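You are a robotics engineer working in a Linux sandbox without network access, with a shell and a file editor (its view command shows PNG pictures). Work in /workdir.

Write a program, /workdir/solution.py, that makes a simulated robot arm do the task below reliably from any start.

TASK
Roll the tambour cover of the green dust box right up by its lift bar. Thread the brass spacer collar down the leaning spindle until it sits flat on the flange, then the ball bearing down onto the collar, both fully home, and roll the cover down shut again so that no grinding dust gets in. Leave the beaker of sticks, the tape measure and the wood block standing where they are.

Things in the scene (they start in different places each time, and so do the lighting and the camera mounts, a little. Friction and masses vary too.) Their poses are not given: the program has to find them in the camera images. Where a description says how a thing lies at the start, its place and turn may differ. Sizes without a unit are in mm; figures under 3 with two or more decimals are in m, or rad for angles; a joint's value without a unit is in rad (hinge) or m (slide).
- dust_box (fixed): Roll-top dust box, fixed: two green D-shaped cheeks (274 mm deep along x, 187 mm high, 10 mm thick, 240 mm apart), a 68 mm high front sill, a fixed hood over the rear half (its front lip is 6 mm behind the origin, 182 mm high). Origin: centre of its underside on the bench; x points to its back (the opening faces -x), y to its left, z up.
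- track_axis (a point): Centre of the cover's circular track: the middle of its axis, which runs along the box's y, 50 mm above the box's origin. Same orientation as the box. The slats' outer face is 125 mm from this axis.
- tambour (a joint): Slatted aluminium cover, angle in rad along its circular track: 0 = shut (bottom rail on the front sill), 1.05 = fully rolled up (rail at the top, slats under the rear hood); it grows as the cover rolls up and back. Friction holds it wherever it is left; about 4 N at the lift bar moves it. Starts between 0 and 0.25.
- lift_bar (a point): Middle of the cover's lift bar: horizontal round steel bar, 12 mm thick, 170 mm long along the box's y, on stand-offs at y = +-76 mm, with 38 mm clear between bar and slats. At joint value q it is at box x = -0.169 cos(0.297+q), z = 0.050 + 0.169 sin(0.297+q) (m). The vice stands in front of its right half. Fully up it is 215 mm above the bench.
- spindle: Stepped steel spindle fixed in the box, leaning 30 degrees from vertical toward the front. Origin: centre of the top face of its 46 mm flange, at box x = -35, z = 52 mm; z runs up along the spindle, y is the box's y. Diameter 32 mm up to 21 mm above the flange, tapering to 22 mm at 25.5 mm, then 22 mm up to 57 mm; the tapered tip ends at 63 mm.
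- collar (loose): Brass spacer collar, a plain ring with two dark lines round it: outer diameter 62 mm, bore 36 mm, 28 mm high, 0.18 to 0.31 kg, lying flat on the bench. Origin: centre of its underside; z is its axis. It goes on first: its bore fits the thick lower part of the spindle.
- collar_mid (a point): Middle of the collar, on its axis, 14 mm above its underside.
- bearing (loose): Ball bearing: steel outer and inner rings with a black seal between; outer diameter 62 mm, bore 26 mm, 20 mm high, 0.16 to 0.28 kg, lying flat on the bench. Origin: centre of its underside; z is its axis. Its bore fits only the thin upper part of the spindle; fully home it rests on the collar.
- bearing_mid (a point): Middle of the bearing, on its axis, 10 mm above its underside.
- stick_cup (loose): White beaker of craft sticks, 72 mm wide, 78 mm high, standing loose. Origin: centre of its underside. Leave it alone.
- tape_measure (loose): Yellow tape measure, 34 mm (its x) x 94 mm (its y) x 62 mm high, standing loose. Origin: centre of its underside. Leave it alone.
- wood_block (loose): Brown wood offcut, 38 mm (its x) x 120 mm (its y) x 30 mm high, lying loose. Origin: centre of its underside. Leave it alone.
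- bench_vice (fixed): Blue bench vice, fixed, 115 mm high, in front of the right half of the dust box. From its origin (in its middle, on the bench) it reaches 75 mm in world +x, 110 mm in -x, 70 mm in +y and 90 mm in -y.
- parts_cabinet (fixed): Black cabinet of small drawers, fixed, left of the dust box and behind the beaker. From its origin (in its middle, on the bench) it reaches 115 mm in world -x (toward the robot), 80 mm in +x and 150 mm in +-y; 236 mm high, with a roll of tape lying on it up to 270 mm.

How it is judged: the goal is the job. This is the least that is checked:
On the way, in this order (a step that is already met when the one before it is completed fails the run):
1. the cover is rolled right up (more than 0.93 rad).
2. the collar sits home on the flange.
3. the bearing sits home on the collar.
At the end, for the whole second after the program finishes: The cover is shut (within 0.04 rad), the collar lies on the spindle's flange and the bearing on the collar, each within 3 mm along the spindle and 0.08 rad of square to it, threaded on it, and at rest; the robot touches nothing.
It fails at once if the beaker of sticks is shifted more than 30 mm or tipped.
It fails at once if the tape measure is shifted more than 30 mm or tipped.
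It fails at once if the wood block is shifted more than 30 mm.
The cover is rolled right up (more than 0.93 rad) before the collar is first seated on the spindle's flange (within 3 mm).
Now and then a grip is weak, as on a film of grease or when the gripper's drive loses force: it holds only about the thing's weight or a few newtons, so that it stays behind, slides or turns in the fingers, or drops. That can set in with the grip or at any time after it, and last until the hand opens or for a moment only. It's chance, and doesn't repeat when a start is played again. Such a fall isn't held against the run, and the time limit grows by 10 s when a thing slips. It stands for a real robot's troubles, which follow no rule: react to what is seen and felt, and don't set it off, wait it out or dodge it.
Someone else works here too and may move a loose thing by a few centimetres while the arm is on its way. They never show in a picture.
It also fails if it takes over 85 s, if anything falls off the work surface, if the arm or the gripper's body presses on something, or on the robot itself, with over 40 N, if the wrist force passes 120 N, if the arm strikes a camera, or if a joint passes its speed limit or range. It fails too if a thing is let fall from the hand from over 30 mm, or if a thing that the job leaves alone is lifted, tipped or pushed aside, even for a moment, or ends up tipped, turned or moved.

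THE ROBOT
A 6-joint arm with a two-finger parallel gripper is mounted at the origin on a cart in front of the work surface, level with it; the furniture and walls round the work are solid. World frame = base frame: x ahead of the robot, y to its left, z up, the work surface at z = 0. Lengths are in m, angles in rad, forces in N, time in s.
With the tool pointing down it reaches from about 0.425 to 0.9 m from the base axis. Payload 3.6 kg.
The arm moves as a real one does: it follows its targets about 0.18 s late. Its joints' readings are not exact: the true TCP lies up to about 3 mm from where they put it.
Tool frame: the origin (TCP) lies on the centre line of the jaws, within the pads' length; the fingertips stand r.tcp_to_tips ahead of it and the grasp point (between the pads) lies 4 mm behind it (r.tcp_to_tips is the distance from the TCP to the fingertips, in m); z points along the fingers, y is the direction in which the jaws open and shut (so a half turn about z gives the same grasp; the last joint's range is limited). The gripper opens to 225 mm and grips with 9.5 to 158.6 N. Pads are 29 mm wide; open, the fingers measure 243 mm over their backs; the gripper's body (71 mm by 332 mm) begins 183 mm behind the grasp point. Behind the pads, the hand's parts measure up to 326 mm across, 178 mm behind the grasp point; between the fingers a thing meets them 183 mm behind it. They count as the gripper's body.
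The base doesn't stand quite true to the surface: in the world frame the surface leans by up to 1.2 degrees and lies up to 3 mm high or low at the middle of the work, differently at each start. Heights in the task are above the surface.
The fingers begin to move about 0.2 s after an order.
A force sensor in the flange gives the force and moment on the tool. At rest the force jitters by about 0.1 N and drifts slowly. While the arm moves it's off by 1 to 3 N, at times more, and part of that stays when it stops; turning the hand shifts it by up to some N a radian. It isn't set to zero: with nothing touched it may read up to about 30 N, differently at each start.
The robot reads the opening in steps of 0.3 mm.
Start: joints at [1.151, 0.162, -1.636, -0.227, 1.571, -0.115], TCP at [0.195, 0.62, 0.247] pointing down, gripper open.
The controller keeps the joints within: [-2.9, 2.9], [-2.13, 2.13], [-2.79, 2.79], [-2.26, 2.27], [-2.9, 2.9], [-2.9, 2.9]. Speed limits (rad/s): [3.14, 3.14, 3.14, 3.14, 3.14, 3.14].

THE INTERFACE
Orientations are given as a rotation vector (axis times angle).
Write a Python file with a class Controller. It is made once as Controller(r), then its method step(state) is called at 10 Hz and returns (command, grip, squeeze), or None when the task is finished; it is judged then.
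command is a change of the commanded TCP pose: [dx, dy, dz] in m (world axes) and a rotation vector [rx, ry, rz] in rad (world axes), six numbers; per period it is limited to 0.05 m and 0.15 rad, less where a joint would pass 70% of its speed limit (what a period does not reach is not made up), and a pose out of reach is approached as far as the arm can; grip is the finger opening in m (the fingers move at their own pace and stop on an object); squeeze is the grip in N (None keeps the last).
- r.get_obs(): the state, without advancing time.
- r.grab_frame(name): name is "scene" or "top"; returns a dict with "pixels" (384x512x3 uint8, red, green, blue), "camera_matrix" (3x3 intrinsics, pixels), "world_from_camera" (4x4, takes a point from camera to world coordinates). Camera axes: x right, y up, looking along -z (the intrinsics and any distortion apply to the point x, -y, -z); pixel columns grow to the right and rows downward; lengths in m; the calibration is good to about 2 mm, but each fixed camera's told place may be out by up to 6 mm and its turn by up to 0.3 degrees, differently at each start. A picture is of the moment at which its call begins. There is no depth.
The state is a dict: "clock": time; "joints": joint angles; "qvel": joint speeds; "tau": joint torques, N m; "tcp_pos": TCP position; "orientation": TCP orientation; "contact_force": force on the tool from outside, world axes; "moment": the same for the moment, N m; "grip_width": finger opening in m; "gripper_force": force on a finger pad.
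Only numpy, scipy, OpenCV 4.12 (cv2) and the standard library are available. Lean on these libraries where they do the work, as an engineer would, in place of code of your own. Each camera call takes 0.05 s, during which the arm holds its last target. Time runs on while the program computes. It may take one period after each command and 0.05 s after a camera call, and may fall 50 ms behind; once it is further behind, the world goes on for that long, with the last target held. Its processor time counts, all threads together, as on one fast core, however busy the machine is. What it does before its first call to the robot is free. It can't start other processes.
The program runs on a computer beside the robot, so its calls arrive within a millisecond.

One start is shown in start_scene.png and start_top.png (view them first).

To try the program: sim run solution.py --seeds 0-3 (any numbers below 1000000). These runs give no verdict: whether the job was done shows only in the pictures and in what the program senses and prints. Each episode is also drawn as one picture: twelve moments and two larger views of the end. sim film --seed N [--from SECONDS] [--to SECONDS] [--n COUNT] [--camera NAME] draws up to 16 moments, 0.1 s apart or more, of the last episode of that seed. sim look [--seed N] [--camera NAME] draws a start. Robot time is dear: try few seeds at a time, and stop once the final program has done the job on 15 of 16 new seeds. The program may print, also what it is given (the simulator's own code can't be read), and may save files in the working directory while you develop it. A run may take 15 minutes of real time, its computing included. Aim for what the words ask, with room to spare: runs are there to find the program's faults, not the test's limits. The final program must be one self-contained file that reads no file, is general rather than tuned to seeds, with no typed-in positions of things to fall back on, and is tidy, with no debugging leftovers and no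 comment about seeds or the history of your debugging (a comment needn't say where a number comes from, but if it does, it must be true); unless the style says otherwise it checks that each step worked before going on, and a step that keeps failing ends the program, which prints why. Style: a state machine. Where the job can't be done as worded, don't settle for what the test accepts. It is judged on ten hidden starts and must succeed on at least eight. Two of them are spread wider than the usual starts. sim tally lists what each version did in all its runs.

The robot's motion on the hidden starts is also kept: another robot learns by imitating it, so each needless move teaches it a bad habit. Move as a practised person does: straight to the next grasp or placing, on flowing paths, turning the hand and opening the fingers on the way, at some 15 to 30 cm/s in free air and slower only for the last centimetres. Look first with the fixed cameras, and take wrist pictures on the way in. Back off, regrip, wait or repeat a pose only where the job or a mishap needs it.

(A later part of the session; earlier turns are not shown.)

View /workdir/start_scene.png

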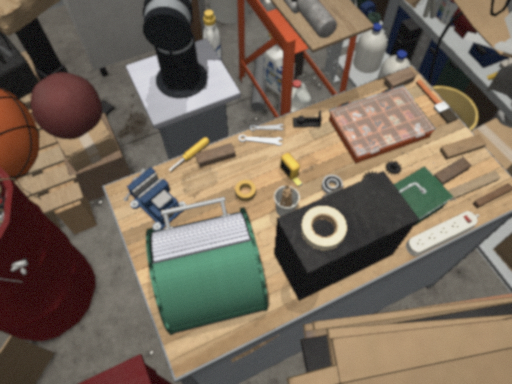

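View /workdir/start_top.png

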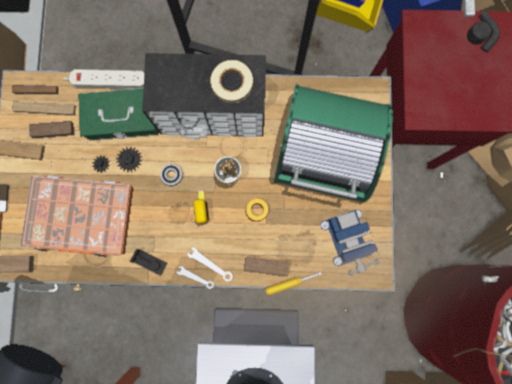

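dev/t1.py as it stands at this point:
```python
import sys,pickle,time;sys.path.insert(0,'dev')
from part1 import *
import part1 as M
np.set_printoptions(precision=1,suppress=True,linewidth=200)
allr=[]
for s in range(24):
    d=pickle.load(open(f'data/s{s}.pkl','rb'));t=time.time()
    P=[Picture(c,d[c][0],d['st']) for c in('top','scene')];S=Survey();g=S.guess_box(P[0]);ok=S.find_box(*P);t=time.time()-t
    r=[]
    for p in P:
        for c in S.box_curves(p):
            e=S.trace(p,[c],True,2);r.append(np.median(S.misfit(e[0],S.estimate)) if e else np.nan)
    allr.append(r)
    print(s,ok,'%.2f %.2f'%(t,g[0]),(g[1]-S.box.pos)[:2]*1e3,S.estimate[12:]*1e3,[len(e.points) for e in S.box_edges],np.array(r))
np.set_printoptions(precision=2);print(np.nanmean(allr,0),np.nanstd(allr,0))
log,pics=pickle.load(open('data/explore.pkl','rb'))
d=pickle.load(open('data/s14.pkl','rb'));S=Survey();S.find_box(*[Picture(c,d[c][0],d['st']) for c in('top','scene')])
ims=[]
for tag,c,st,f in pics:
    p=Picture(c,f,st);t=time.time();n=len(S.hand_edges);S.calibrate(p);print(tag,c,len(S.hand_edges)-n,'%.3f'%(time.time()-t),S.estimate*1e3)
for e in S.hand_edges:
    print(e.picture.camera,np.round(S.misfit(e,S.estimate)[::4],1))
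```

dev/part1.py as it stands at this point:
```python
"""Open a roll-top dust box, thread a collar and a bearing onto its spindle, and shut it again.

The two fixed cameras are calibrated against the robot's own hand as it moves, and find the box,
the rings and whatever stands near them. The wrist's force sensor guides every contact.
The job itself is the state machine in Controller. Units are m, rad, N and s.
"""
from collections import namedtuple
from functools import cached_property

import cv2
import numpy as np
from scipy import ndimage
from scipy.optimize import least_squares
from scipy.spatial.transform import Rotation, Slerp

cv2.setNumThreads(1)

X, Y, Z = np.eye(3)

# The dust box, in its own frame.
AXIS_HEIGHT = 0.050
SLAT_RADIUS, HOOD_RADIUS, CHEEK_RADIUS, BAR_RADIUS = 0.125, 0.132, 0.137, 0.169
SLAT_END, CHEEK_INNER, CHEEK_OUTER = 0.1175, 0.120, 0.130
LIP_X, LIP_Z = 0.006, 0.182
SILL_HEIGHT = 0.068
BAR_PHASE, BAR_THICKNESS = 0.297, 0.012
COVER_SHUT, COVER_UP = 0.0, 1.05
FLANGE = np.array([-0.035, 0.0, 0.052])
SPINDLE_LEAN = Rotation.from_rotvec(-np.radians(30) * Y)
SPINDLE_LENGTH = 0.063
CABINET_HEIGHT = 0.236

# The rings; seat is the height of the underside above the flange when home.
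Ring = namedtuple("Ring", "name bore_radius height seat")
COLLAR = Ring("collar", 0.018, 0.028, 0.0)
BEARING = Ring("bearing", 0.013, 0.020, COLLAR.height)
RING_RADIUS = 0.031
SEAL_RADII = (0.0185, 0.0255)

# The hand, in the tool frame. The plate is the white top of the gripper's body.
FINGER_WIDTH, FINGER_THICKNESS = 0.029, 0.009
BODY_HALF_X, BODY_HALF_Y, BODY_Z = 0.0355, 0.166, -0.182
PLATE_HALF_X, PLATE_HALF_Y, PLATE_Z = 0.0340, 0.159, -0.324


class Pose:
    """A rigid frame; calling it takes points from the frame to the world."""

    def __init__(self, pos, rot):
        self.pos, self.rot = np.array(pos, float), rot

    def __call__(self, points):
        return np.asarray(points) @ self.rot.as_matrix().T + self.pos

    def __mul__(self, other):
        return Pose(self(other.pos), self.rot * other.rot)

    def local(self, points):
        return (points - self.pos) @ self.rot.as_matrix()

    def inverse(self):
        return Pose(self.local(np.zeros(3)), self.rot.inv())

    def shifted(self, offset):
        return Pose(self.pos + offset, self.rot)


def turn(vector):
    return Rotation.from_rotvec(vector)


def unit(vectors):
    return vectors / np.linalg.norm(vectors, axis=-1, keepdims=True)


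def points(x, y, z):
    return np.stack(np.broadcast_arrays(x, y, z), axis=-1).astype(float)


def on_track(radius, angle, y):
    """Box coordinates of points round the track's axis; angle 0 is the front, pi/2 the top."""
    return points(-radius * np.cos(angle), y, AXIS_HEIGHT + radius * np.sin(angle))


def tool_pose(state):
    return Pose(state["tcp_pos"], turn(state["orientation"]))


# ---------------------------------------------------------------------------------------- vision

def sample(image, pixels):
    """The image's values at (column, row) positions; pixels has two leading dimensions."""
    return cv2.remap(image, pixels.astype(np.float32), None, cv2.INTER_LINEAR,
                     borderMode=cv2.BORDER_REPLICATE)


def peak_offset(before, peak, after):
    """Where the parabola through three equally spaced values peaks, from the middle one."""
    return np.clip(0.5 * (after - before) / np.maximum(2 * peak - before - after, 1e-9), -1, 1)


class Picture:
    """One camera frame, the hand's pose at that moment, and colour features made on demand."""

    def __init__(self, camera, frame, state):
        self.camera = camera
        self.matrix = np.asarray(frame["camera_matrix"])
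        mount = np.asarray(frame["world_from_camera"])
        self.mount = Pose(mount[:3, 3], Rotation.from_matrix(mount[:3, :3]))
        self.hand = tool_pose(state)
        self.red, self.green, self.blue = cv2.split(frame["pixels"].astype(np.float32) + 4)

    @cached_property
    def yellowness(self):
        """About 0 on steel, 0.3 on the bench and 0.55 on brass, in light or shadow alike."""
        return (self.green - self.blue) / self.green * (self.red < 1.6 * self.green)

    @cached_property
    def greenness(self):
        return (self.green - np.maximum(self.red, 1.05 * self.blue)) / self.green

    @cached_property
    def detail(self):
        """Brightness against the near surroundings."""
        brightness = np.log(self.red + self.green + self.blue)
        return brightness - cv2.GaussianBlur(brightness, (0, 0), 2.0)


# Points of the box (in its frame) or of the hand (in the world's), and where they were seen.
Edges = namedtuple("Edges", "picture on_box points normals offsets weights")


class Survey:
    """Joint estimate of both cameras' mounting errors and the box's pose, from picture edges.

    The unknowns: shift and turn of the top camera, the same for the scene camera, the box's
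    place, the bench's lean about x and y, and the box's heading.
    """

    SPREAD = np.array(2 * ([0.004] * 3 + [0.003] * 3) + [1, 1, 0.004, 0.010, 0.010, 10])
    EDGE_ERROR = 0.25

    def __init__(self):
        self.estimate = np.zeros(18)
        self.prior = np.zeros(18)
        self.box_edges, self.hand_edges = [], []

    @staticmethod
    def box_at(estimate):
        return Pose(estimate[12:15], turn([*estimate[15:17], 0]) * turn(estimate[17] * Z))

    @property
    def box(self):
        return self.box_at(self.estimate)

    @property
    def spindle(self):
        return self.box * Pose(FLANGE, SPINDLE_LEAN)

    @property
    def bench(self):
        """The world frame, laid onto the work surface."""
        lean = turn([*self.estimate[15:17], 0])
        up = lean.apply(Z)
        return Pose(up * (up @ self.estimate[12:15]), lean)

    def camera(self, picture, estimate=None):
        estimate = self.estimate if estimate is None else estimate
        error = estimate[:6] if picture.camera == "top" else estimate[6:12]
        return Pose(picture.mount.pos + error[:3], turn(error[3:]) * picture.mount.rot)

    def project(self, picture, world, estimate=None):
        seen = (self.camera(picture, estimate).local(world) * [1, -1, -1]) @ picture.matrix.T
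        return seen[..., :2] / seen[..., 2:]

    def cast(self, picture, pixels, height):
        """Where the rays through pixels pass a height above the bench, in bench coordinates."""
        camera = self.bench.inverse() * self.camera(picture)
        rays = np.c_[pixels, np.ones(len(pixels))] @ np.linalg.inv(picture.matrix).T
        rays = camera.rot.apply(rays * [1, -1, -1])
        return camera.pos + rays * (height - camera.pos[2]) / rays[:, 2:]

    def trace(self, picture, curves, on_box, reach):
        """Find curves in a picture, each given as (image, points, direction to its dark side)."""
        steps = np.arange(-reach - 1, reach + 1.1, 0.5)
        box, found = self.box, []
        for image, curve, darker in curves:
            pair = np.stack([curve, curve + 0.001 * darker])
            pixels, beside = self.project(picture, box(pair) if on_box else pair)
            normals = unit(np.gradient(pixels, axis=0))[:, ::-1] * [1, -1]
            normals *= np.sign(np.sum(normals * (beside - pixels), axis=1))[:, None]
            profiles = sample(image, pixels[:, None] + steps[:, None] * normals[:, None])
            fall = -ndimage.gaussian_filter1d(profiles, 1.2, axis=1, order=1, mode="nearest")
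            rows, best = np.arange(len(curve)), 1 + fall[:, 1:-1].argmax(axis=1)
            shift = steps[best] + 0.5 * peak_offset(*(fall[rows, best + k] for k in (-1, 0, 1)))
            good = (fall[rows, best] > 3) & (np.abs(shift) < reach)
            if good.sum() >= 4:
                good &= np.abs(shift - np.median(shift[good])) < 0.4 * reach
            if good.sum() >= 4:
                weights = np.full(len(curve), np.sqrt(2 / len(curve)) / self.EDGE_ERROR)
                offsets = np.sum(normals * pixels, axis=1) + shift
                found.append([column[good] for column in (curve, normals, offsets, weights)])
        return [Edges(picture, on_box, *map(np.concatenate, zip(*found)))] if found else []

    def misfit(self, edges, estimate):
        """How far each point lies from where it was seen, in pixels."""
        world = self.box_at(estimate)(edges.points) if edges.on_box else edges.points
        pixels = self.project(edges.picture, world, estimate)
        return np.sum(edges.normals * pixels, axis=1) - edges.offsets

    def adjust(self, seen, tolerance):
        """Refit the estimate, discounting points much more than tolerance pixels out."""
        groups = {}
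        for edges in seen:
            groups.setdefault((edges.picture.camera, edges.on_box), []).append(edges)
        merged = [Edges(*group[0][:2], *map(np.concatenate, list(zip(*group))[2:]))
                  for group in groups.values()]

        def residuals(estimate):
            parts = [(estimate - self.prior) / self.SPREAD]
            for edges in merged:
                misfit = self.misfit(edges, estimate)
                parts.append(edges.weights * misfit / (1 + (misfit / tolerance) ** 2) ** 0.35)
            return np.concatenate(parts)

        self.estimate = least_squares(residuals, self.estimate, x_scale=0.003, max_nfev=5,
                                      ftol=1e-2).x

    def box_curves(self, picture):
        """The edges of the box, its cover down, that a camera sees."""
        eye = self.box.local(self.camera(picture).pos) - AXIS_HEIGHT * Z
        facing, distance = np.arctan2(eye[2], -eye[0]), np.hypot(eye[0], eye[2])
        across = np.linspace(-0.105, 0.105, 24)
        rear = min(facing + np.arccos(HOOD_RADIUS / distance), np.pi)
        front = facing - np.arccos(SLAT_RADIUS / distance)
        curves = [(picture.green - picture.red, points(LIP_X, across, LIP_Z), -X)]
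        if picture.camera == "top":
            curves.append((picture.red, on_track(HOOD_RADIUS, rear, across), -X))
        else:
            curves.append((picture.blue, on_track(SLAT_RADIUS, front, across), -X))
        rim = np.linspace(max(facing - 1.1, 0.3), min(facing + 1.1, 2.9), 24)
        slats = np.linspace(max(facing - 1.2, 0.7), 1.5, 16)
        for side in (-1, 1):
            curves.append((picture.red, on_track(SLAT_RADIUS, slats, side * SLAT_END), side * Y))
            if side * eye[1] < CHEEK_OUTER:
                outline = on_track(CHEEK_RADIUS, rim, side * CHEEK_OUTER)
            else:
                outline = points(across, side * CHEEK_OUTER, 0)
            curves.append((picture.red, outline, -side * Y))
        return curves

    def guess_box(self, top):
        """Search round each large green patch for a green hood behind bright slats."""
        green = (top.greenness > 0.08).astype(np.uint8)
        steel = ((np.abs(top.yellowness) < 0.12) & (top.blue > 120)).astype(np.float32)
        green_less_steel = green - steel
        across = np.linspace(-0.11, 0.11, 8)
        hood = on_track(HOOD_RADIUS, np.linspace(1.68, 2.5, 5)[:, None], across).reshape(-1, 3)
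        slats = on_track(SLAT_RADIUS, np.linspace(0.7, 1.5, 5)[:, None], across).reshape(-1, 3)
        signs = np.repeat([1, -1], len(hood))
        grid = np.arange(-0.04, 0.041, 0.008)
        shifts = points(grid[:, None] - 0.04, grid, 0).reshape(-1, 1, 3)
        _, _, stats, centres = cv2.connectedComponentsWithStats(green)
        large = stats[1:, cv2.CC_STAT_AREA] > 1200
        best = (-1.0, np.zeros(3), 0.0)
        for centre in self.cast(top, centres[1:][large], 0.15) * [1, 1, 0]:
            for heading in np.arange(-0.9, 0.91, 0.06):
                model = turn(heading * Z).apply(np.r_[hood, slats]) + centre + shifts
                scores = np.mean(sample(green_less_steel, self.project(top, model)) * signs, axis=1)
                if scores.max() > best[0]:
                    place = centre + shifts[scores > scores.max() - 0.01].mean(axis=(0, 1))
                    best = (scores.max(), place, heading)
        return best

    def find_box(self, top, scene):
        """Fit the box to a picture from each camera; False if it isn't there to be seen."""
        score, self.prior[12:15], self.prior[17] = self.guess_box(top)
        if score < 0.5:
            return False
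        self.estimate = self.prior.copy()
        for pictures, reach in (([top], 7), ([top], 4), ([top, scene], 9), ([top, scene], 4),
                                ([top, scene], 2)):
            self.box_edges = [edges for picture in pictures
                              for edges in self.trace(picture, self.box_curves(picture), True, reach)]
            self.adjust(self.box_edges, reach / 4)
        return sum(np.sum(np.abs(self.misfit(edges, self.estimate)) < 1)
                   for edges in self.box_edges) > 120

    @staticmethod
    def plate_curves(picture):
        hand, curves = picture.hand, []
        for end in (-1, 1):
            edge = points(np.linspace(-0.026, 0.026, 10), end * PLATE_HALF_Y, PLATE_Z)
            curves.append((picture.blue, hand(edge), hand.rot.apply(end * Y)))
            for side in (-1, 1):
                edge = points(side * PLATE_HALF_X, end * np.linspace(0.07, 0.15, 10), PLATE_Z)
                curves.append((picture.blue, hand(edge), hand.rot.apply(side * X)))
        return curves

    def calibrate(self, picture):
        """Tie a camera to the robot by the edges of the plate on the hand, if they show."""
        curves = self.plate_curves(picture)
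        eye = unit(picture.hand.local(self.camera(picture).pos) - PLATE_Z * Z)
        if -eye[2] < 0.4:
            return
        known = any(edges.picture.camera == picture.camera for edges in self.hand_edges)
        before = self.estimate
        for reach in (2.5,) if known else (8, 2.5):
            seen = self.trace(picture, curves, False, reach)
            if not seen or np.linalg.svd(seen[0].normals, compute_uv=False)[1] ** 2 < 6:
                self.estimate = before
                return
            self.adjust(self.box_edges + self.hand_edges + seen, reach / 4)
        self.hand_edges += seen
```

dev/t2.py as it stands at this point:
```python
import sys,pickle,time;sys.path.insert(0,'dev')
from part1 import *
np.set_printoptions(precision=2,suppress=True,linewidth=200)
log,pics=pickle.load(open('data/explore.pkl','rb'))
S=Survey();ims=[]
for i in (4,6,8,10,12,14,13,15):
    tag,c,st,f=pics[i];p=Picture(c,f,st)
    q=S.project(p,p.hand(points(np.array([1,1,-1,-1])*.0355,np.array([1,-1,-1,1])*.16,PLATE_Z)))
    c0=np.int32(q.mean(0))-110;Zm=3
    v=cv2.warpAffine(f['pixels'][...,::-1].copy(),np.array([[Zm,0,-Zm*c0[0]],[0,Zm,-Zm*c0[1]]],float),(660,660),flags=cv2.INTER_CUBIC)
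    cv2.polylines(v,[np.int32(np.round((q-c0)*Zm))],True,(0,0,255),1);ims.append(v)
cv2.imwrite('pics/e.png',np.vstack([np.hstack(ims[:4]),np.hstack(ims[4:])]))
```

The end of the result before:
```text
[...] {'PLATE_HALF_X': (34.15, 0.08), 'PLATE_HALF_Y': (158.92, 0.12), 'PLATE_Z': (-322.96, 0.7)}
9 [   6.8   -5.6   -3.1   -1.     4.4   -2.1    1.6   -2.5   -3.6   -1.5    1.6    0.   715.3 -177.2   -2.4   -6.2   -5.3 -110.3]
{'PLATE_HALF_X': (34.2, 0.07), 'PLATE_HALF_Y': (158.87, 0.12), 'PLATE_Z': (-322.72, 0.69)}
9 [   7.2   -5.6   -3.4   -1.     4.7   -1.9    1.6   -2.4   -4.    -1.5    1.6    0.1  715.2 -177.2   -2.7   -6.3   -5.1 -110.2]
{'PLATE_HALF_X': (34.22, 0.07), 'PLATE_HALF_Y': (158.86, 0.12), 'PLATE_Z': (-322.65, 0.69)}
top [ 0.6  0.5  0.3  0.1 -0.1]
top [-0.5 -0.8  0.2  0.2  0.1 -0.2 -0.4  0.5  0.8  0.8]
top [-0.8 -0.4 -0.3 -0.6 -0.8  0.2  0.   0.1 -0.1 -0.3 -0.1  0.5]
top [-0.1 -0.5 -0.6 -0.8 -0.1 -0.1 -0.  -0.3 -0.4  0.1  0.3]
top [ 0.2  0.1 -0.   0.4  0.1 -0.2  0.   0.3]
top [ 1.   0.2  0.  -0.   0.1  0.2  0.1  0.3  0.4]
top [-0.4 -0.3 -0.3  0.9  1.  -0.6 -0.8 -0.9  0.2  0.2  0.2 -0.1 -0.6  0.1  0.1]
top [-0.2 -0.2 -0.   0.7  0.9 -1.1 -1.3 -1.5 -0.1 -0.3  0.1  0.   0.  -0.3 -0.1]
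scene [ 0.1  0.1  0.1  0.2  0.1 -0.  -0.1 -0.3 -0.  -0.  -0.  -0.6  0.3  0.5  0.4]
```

```bash
cd /workdir; sed -i 's/0.1175, 0.120, 0.130/0.1176, 0.120, 0.1292/; s/LIP_X, LIP_Z = 0.006, 0.182/LIP_X, LIP_Z = 0.0075, 0.185/; s/0.125, 0.132, 0.137/0.125, 0.1326, 0.137/; s/0.0340, 0.159, -0.324/0.0342, 0.1589, -0.324/' dev/part1.py
cat > dev/t4.py <<'E'
import sys,pickle,time;sys.path.insert(0,'dev')
from part1 import *
np.set_printoptions(precision=1,suppress=True,linewidth=200)
d=pickle.load(open(f'data/s14.pkl','rb'));S=Survey();S.find_box(*[Picture(c,d[c][0],d['st']) for c in('top','scene')])
log,pics=pickle.load(open('data/explore.pkl','rb'))
for tag,c,st,f in pics: p=Picture(c,f,st);p.st=st;S.calibrate(p)
def axes(q):
    A=[Z,Y,-Y,Y,Z,-Y];L=[[0,.0748,.2799],.4294*Z,.3445*Z,.2409*Z,0*Z,-.3798*Y];P=Pose(0*Z,turn(0*Z));o=[]
    for a,l,k in zip(A,L,q): o.append((P.pos,P.rot.apply(a)));P=Pose(P.pos,P.rot*turn(a*k));P=Pose(P(l),P.rot)
    return o
J=[np.stack([np.cross(a,e.points-o) for o,a in axes(e.picture.st['joints'])],2) for e in S.hand_edges]
for name,sp in (('none',[0,0,0,0,0]),('joints',[1,0,0,0,0]),('lag',[0,1,0,0,0]),('k1',[0,0,1,0,0]),('sag',[0,0,0,1,0]),('roll',[0,1,0,0,1]),('j+lag',[1,1,0,0,0]),('j+lag+k',[1,1,1,0,0]),('all',[1,1,1,1,1])):
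    sp=np.r_[[.004*sp[0]]*6,.03*sp[1],.05*sp[2],[.005*sp[3]]*3,.03*sp[4]]+1e-8
    def mis(x):
        out=[]
        for e,j in zip(S.hand_edges,J):
            st=e.picture.st;u=(S.project(e.picture,e.points)-[256,192])/500
            m=S.misfit(e._replace(points=e.points+j@(x[18:24]+x[24]*st['qvel']+np.r_[0,x[26:29],0,0]*st['tau']/50)+x[29]*u[:,1:]*(j@st['qvel'])),x[:18])
            out.append(m+500*x[25]*(u*u).sum(1)*(u*e.normals).sum(1))
        return out
    def res(x): return np.concatenate([(x[:18]-S.prior)/S.SPREAD,x[18:]/sp]+[e.weights*m/(1+(m/.6)**2)**.35 for e,m in zip(S.hand_edges+S.box_edges,mis(x)+[S.misfit(e,x[:18]) for e in S.box_edges])])
    r=least_squares(res,np.r_[S.estimate,0*sp],x_scale=np.r_[[.003]*18,sp]);print(name,'%.1f %.2f'%(r.cost,np.concatenate(mis(r.x)).std()),r.x*1e3)
E
python3 dev/t4.py
```

```text
none 77.6 0.47 [   5.1   -5.4   -2.2   -1.1    2.8   -2.6    1.7   -2.6   -2.3   -1.5    1.5   -0.   715.7 -177.3   -0.8   -6.4   -6.6 -110.6    0.    -0.     0.     0.     0.     0.    -0.     0.     0.    -0.
   -0.    -0. ]
joints 30.7 0.20 [   2.6   -5.    -0.8   -0.2    0.5   -0.1    1.5   -1.2   -0.4   -1.2    0.6   -0.9  716.9 -175.1    0.9   -5.1   -8.2 -110.6    4.7   -2.3    2.5   -0.1   -1.6    9.4   -0.     0.     0.     0.
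    0.    -0. ]
lag 76.7 0.47 [   5.    -5.1   -1.8   -1.3    2.7   -2.5    1.7   -2.5   -2.3   -1.5    1.4    0.   715.8 -177.3   -0.7   -6.4   -6.7 -110.5    0.    -0.     0.     0.     0.     0.    -1.7    0.     0.    -0.
   -0.    -0. ]
k1 73.5 0.45 [   4.8   -6.2    0.    -0.1    2.8   -2.6    2.1   -3.    -1.8   -1.     1.6    0.4  716.  -177.1   -0.5   -4.7   -6.9 -110.6    0.    -0.     0.     0.     0.     0.    -0.    18.4    0.    -0.
   -0.    -0. ]
sag 65.8 0.39 [   5.    -5.8   -1.2   -1.1    3.6    1.5    1.5   -2.3   -2.2   -0.5    1.4    1.3  715.5 -176.5   -0.8   -5.8   -6.2 -108.3   -0.    -0.     0.     0.     0.     0.    -0.     0.    10.4    2.
   -0.6   -0. ]
roll 67.1 0.43 [   5.4   -6.7   -0.7    0.7    3.3   -2.6    1.5   -2.7   -2.6   -0.6    1.3    0.8  715.8 -176.5   -1.1   -4.2   -6.8 -110.4    0.    -0.     0.     0.    -0.     0.     0.4    0.     0.    -0.
   -0.   -28.5]
j+lag 29.7 0.20 [   2.6   -5.    -0.9   -0.1    0.7   -0.1    1.3   -1.2   -0.5   -1.1    0.7   -0.8  716.5 -174.9    0.7   -4.9   -8.1 -110.6    4.6   -2.7    1.7   -0.3   -1.5    9.4   -1.6    0.     0.     0.
    0.    -0. ]
j+lag+k 29.5 0.19 [   2.8   -5.3   -0.6    0.2    1.    -0.1    1.4   -1.3   -0.7   -1.     0.8   -0.7  716.5 -174.9    0.5   -4.5   -7.9 -110.6    4.5   -2.4    1.5   -0.1   -1.5    9.3   -1.4    3.7    0.     0.
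    0.    -0. ]
all 28.7 0.19 [   3.1   -5.2   -0.4   -0.1    1.3    0.1    1.3   -1.3   -0.6   -1.1    0.8   -0.7  716.4 -175.1    0.6   -4.8   -7.8 -110.5    4.2   -2.8    1.2    0.4   -1.7    8.8   -1.3    0.4    0.9    1.4
    1.1   -2.6]
```

```bash
cd /workdir; python3 - <<'E'
s=open('dev/part1.py').read()
def rep(a,b):
    global s
    assert s.count(a)==1,a
    s=s.replace(a,b)
rep(", Slerp","")
rep("# The hand, in the tool frame.","""# The arm: each joint's axis, and the link that follows it.
JOINT_AXES = np.array([Z, Y, -Y, Y, Z, -Y])
SHOULDER_SIDE, SHOULDER_HEIGHT = 0.0748, 0.2799
UPPER_ARM, FOREARM, WRIST, HAND = 0.4294, 0.3445, 0.2409, 0.3798
LINKS = np.array([[0, SHOULDER_SIDE, SHOULDER_HEIGHT], UPPER_ARM * Z, FOREARM * Z, WRIST * Z,
                  0 * Z, -HAND * Y])
JOINT_RANGE = np.array([2.9, 2.13, 2.79, 2.26, 2.9, 2.9]) - 0.02

# The hand, in the tool frame.""")
rep('''def tool_pose(state):
    return Pose(state["tcp_pos"], turn(state["orientation"]))
''','''# ------------------------------------------------------------------------------------ kinematics

def chain(joints):
    """The places of the six joints and the TCP, and each link's rotation matrix."""
    places, frames = [np.zeros(3)], [np.eye(3)]
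    for step, link in zip(turn(JOINT_AXES * joints[:, None]).as_matrix(), LINKS):
        frames.append(frames[-1] @ step)
        places.append(places[-1] + frames[-1] @ link)
    return np.array(places), np.array(frames[1:])


def tool_pose(joints):
    places, frames = chain(joints)
    return Pose(places[-1], Rotation.from_matrix(frames[-1] @ np.c_[Z, -X, -Y]))


def hand_jacobians(joints, world):
    """How points fixed to the hand move with each joint."""
    places, frames = chain(joints)
    axes = np.einsum("jab,jb->ja", frames, JOINT_AXES)
    return np.cross(axes, world[:, None] - places[:6]).transpose(0, 2, 1)


def joints_for(pose):
    """The elbow-up joint angles for a tool pose, whatever the joints' ranges."""
    tool_x, _, tool_z = pose.rot.as_matrix().T
    wrist = pose.pos - HAND * tool_z
    base = np.arctan2(wrist[1], wrist[0]) - np.arcsin(SHOULDER_SIDE / np.hypot(*wrist[:2]))
    out, side = np.array([[np.cos(base), np.sin(base), 0], [-np.sin(base), np.cos(base), 0]])
    link = unit(np.cross(tool_z, side))
    span = wrist - WRIST * link - SHOULDER_HEIGHT * Z - SHOULDER_SIDE * side
    bend = (span @ span - UPPER_ARM ** 2 - FOREARM ** 2) / (2 * UPPER_ARM * FOREARM)
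    elbow = np.arccos(np.clip(bend, -1, 1))
    shoulder = (np.arctan2(span @ out, span[2])
                - np.arctan2(FOREARM * np.sin(elbow), UPPER_ARM + FOREARM * np.cos(elbow)))
    return np.array([base, shoulder, -elbow, np.arctan2(link @ out, link[2]) - shoulder - elbow,
                     np.arccos(-tool_z @ side),
                     np.arctan2(np.cross(link, tool_x) @ tool_z, link @ tool_x)])
''')
rep("the hand's pose at that moment","the joints' readings at that moment")
rep("self.hand = tool_pose(state)",'self.joints = np.array(state["joints"])')
rep('"picture on_box points normals offsets weights"','"picture on_box points normals offsets weights jacobians"')
rep('''both cameras' mounting errors and the box's pose, from picture edges.''','''the cameras' errors, the joints' errors and the box's pose, from edges.''')
rep("about x and y, and the box's heading.","about x and y, the box's heading, and the six joints' offsets.")
rep("""np.array(2 * ([0.004] * 3 + [0.003] * 3) + [1, 1, 0.004, 0.010, 0.010, 10])""","""np.array(2 * ([0.003] * 3 + [0.0025] * 3) + [1, 1, 0.003, 0.010, 0.010, 10]
                      + [0.003, 0.003, 0.003, 0.004, 0.004, 0.007])""")
s=s.replace("np.zeros(18)","np.zeros(len(self.SPREAD))")
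rep('''    def camera(self, picture,''','''    @property
    def joint_offsets(self):
        return self.estimate[18:]

    def camera(self, picture,''')
rep('''        return [Edges(picture, on_box, *map(np.concatenate, zip(*found)))] if found else []
''','''        if not found:
            return []
        columns = [np.concatenate(column) for column in zip(*found)]
        return [Edges(picture, on_box, *columns, hand_jacobians(picture.joints, columns[0]))]
''')
rep('''        world = self.box_at(estimate)(edges.points) if edges.on_box else edges.points
''','''        if edges.on_box:
            world = self.box_at(estimate)(edges.points)
        else:
            world = edges.points + edges.jacobians @ estimate[18:]
''')
rep("hand, curves = picture.hand, []","hand, curves = tool_pose(picture.joints), []")
rep("picture.hand.local(","tool_pose(picture.joints).local(")
s+='''
    def cover_angle(self, top):
        """The cover's angle, from where its bright slats end at the dark bottom rail."""
        angles = np.arange(0.3, 1.6, 0.01)
        track = on_track(SLAT_RADIUS, angles[:, None], np.linspace(-0.11, 0.11, 23))
        profiles = sample(top.blue, self.project(top, self.box(track)))
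        rise = ndimage.gaussian_filter1d(np.percentile(profiles, 60, axis=1), 5, order=1)
        return angles[rise.argmax()] - RAIL_END

    def match_ring(self, picture, ring, pose, reach, on_bench):
        """Look for a ring within reach (along x, along y) of a pose, in that pose's plane.

        Returns how well it matches, up to 1, and its offset in the pose's frame.
        """
        cell = 0.0015 if max(reach) < 0.1 else 0.003
        eye = pose.local(self.camera(picture).pos) - ring.height * Z
        slant = -ring.height * eye[:2] / max(eye[2], 0.3)
        half = int((RING_RADIUS + 0.008 + np.abs(slant).max()) / cell)
        spans = (np.array(reach) / cell).astype(int)
        along_x, along_y = (cell * np.arange(-n - half, n + half + 1) for n in spans)
        pixels = self.project(picture, pose(points(along_x[:, None], along_y, ring.height)))

        # Each ray's distance from the ring's axis, from its top face down to its underside.
        near = cell * np.arange(-half, half + 1)
        radii = np.array([np.hypot(near[:, None] + depth * slant[0], near + depth * slant[1])
                          for depth in np.linspace(0, 1, 5)])
        solid = (radii.min(axis=0) < RING_RADIUS) & (radii.max(axis=0) > ring.bore_radius)
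        around = radii.min(axis=0) < RING_RADIUS + 0.007

        def correlate(image, pattern, mask):
            template = cv2.GaussianBlur(pattern.astype(np.float32), (0, 0), 0.002 / cell)
            scores = cv2.matchTemplate(sample(image, pixels), template, cv2.TM_CCOEFF_NORMED,
                                       mask=mask.astype(np.uint8))
            return np.where(np.abs(scores) <= 1, scores, 0)

        if ring is COLLAR:
            scores = correlate(picture.yellowness, solid, around)
        else:
            face = (radii[0] > ring.bore_radius + 0.002) & (radii[0] < RING_RADIUS - 0.002)
            steel = (radii[0] < SEAL_RADII[0]) | (radii[0] > SEAL_RADII[1])
            scores = correlate(picture.detail, steel, face)
            if on_bench:
                scores = (scores + correlate(picture.yellowness, ~solid, around)) / 2
        i, j = 1 + np.array(np.unravel_index(scores[1:-1, 1:-1].argmax(), 2 * spans - 1))
        peak = [i + peak_offset(*scores[i - 1:i + 2, j]), j + peak_offset(*scores[i, j - 1:j + 2])]
        return scores[i, j], np.append(cell * (peak - spans), 0)

    def find_ring(self, picture, ring, near=None):
        """Look for a ring lying on the bench, near a place or else anywhere within reach.

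        Returns how well it matches and its place in bench coordinates.
        """
        bench, reach = self.bench, (0.07, 0.07)
        if near is None:
            middle = WORK_AREA.mean(axis=0)
            _, offset = self.match_ring(picture, ring, Pose(bench(middle), bench.rot),
                                        (WORK_AREA[1] - middle)[:2], True)
            near, reach = middle + offset, (0.015, 0.015)
        score, offset = self.match_ring(picture, ring, Pose(bench(near), bench.rot), reach, True)
        return score, near + offset


class Clutter:
    """What stands on the bench, as the top camera last saw each part of it.

    Heights go by colour: LOW covers the tape measure and the block, GREY the beaker with its
    sticks and the vice. The one wide grey thing beside the box is the cabinet.
    """

    LOW, GREY = 0.065, 0.125

    def __init__(self, survey, top):
        self.survey, self.top = survey, top
        self.heights = np.zeros(top.red.shape, np.float32)
        self.area = self.outline(points(WORK_AREA[:, :1], WORK_AREA[:, 1], 0), 0)
        self.wood = np.median(top.yellowness[self.area & (top.red > 1.3 * top.blue)])

    def outline(self, world, margin):
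        """Mask of the pixels in or near the convex hull of some points."""
        hull = cv2.convexHull(np.int32(self.survey.project(self.top, world.reshape(-1, 3)).round()))
        mask = cv2.fillConvexPoly(np.zeros(self.heights.shape, np.uint8), hull, 1)
        return cv2.polylines(mask, [hull], True, 1, max(2 * margin, 1)) > 0

    def update(self, top, places):
        """Take in a picture, but for what the arm hides, the box, and the rings at their places."""
        tint = cv2.GaussianBlur(top.yellowness, (0, 0), 0.7) / self.wood
        heights = np.select([tint < 0.35, (tint < 0.7) | (tint > 1.5)], [self.GREY, self.LOW])
        heights = cv2.morphologyEx(np.float32(heights), cv2.MORPH_OPEN, np.ones((3, 3)))
        heights[self.outline(self.survey.box(np.r_[box_points(), bar_points(0)]), 3)] = 0
        for ring, place in places.items():
            heights[self.outline(self.survey.bench(place + ring_points(ring)), 2)] = 0
        signs = np.array([-1, 1])
        body = points(BODY_HALF_X * signs[:, None, None], BODY_HALF_Y * signs[:, None],
                      [BODY_Z, PLATE_Z])
        hidden = self.outline(tool_pose(top.joints)(body), 8)
        links = chain(top.joints)[0]
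        for first, margin in ((2, 60), (3, 45), (5, 30)):
            hidden |= self.outline(links[first:first + 2], margin)
        np.copyto(self.heights, heights, where=self.area & ~hidden)

    def cloud(self):
        """World points along the outlines of things, at their tops and near their feet."""
        grey = np.uint8(self.heights > self.LOW + 0.01)
        wide = cv2.morphologyEx(grey, cv2.MORPH_OPEN, np.ones((13, 61)))
        box, cloud = self.survey.box, []
        for mask, height in ((np.uint8(self.heights > 0), self.LOW), (grey, self.GREY),
                             (wide, CABINET_HEIGHT)):
            rim = np.argwhere(mask > cv2.erode(mask, np.ones((3, 3))))[:, ::-1]
            x, y, _ = self.survey.cast(self.top, rim, self.LOW / 2).T
            keep = (mask is not wide) | ((x > box.pos[0] - 0.2) & (y > box.pos[1]))
            cloud += [points(x[keep], y[keep], level) for level in (height, height - 0.05)]
        return self.survey.bench(np.concatenate(cloud))


def box_points():
    """Box coordinates of points along its cheeks' rims and its sill."""
    sides = np.array([[-CHEEK_OUTER], [-CHEEK_INNER], [CHEEK_INNER], [CHEEK_OUTER]])
    rims = on_track(CHEEK_RADIUS, np.linspace(0, np.pi, 40), sides).reshape(-1, 3)
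    sill = points([[-0.133], [-0.115]], np.linspace(-0.12, 0.12, 25), SILL_HEIGHT).reshape(-1, 3)
    return np.r_[rims, rims * [1, 1, 0], sill]


def bar_points(angle):
    """Box coordinates of points along the lift bar and the cover's bottom rail."""
    across = np.linspace(-1, 1, 21)
    return np.r_[on_track(BAR_RADIUS + 0.006, BAR_PHASE + angle - 0.035, 0.085 * across),
                 on_track(SLAT_RADIUS, 2 * BAR_PHASE - RAIL_END + angle, SLAT_END * across)]


def ring_points(ring):
    """Points round a ring's two outer edges, in its own frame."""
    angles = np.linspace(0, 2 * np.pi, 24, endpoint=False)
    return points(RING_RADIUS * np.cos(angles), RING_RADIUS * np.sin(angles),
                  [[0], [ring.height]]).reshape(-1, 3)
'''
rep("BAR_PHASE, BAR_THICKNESS = 0.297, 0.012","BAR_THICKNESS = 0.012\nBAR_PHASE, RAIL_END = 0.297, 0.45  # track angles of the bar and the rail's upper edge, when shut")
rep("CABINET_HEIGHT = 0.236\n","\nCABINET_HEIGHT = 0.236\nWORK_AREA = np.array([[0.30, -0.45, 0], [0.90, 0.55, 0]])  # corners of the area that is searched\n")
open('dev/part1.py','w').write(s)
E
cat > dev/t5.py <<'E'
import sys,pickle,time;sys.path.insert(0,'dev')
from part1 import *
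np.set_printoptions(precision=1,suppress=True,linewidth=200)
log,pics=pickle.load(open('data/explore.pkl','rb'))
print('fk/ik',max(np.abs(tool_pose(l[0]['joints']).pos-l[0]['tcp_pos']).max() for l in log),max(np.abs(joints_for(tool_pose(l[0]['joints']))-l[0]['joints']).max() for l in log),(tool_pose(log[50][0]['joints']).rot*turn(log[50][0]['orientation']).inv()).magnitude())
ims=[]
for s in range(24):
    d=pickle.load(open(f'data/s{s}.pkl','rb'));P=[Picture(c,d[c][0],d['st']) for c in('top','scene')];S=Survey();S.find_box(*P)
    o=[];pl={};T=[]
    for r in (COLLAR,BEARING):
        t=time.time();a,p=S.find_ring(P[0],r);T.append(time.time()-t);t=time.time();b,q=S.find_ring(P[1],r,p);T.append(time.time()-t);o+=['%.2f'%a,p[:2]*1e3,'%.2f'%b,(q-p)[:2]*1e3];pl[r]=p
    t=time.time();C=Clutter(S,P[0]);C.update(P[0],pl);T.append(time.time()-t);t=time.time();cl=C.cloud();T.append(time.time()-t)
    print(s,'q %.2f'%S.cover_angle(P[0]),*o,len(cl),np.array(T)*1e3)
    ims.append(cv2.applyColorMap(np.uint8(C.heights*2000),cv2.COLORMAP_VIRIDIS))
    for u in np.int32(S.project(P[0],cl[cl[:,2]>.22]*[1,1,0])): cv2.circle(ims[-1],tuple(u),0,(0,0,255))
    ims[-1]=ims[-1][80:300,90:400]
cv2.imwrite('pics/e.png',np.vstack([np.hstack(ims[i:i+6]) for i in range(0,24,6)]))
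E
OMP_NUM_THREADS=1 python3 dev/t5.py
```

View /workdir/pics/e.png

```text
fk/ik 3.43527182521397e-05 2.886579864025407e-15 5.367672863358296e-16
0 q 0.12 0.95 [625.2 266.5] 0.40 [-8.9  5.1] 0.97 [513.  157.1] 0.89 [-2.4  1.6] 14908 [37.4 10.2 54.1 16.1  6.5  4.2]
1 q 0.00 0.95 [480.5 162.6] 0.87 [-2.5  0.9] 0.96 [518.8 270.1] 0.93 [-0.9  0.5] 14592 [30.6 10.  52.2 16.5  5.6  4.2]
2 q 0.06 0.97 [541.1 133.6] 0.90 [-4.9  0.9] 0.96 [526.2 234.8] 0.93 [-1.7 -0.3] 14774 [26.2  8.4 46.1 13.1  5.   4. ]
3 q -0.05 0.94 [616.2 175.5] 0.75 [-6.6  1.7] 0.98 [502.1  43.5] 0.93 [0.1 0.2] 15594 [22.9  6.2 35.5 10.9  4.   2.9]
4 q 0.07 0.96 [523.5 218.8] 0.86 [-7.  2.] 0.97 [483.4 110.2] 0.92 [-3.4  0.1] 14962 [25.5  9.  41.6 13.1  5.1  3.5]
5 q -0.05 0.95 [473.2 247.6] 0.71 [-6.8  3.2] 0.97 [577.6 106.6] 0.93 [-2.7  0.5] 15528 [28.   9.6 45.  10.8  4.1  2.8]
6 q 0.17 0.98 [450.7  16.6] 0.86 [-5.3  2.4] 0.97 [523.4 144.1] 0.93 [-2.   1.4] 14984 [27.2  9.2 44.9 13.7  5.6  3.6]
7 q 0.00 0.99 [421.7 -90.5] 0.90 [-4.6  2.6] 0.97 [488.3 228. ] 0.90 [-0.9  2. ] 15118 [24.9  7.7 40.  11.3  4.2  2.9]
8 q 0.13 0.95 [501.6 163.5] 0.84 [-4.8  0.6] 0.97 [569.2  73.2] 0.94 [-1.4 -0.4] 16432 [24.5  8.5 43.9 13.6  5.6  4.2]
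9 q 0.11 0.97 [479.1 113.8] 0.89 [-5.   1.7] 0.97 [485.4 217.2] 0.93 [-3.1  1.5] 14606 [25.2  8.7 43.6 13.7  5.3  4.3]
10 q 0.05 0.95 [497.8 240.5] 0.87 [-3.8  1.4] 0.97 [426.7   2.9] 0.91 [-0.7  0.7] 14482 [25.1  8.4 43.6 13.8  5.4  4.3]
11 q -0.04 0.93 [657.5 120. ] 0.37 [-48.8   8.7] 0.96 [455.7 -69.3] 0.88 [-1.2  0.3] 14124 [26.1  8.1 47.4 14.   5.5  4. ]
12 q 0.01 0.98 [453.9  88.7] 0.81 [-4.3  0.5] 0.97 [607.8 190.6] 0.86 [-0.3 -1. ] 15186 [25.9  8.9 44.7 13.7  5.6  4.1]
13 q -0.05 0.96 [587.8 154.2] 0.90 [-3.8  0.5] 0.97 [477.5 -75.2] 0.87 [-0.3  0. ] 14684 [31.4  8.9 48.4 14.7  6.   4.2]
14 q 0.08 0.95 [603.6 125.4] 0.86 [-5.1  2.4] 0.96 [482.5 188.7] 0.92 [0.1 1.1] 15170 [27.6  8.4 51.1 14.9  5.5  4.2]
15 q 0.07 0.95 [439.3 264. ] 0.88 [-4.   3.6] 0.98 [559.2  89.9] 0.94 [-0.9  1.8] 14662 [28.3  9.  48.2 14.7  6.6  4.2]
16 q 0.08 0.98 [562.4  61.5] 0.92 [-3.9  2. ] 0.97 [475.  195.1] 0.90 [-0.8  1.3] 14650 [28.9  8.5 47.2 14.   5.7  4.1]
17 q -0.02 0.98 [569.3  40.1] 0.92 [-5.7  1.8] 0.97 [578.  218.2] 0.88 [-2.8  0.6] 14858 [26.9  7.9 44.9 13.5  6.4  4. ]
18 q 0.16 0.97 [554.   40.6] 0.84 [-6.5  3.5] 0.96 [547.5 286.8] 0.93 [-1.3  2.1] 14732 [29.4  9.4 52.7 15.7  5.7  4.1]
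19 q 0.00 0.98 [420.1  -7.7] 0.90 [-3.9  1.9] 0.96 [557.9 276.6] 0.93 [-1.5  1.4] 14806 [31.7 10.3 53.1 16.3  5.9  3.9]
20 q 0.02 0.97 [450.6 -11.6] 0.89 [-0.2  1.1] 0.95 [514.1 265.6] 0.91 [ 4.1 -1.1] 15004 [29.1 10.4 51.5 15.9  6.2  4.3]
21 q 0.08 0.93 [636.  248.6] 0.32 [-33.   31.8] 0.97 [527.  103.6] 0.93 [-0.7 -0.1] 14224 [32.3 10.  55.5 17.2  6.3  4.3]
22 q 0.03 0.98 [540.8  29.6] 0.87 [-6.5  1.9] 0.97 [660.5 238.9] 0.31 [-1.8 -0.8] 15000 [31.3 10.1 54.4 16.6  6.3  4.3]
23 q 0.08 0.94 [588.9  67.4] 0.85 [-5.   1.7] 0.96 [561.5 163.2] 0.91 [-0.7 -0.2] 14334 [32.9 10.4 58.4 17.1  6.3  4.3]
```

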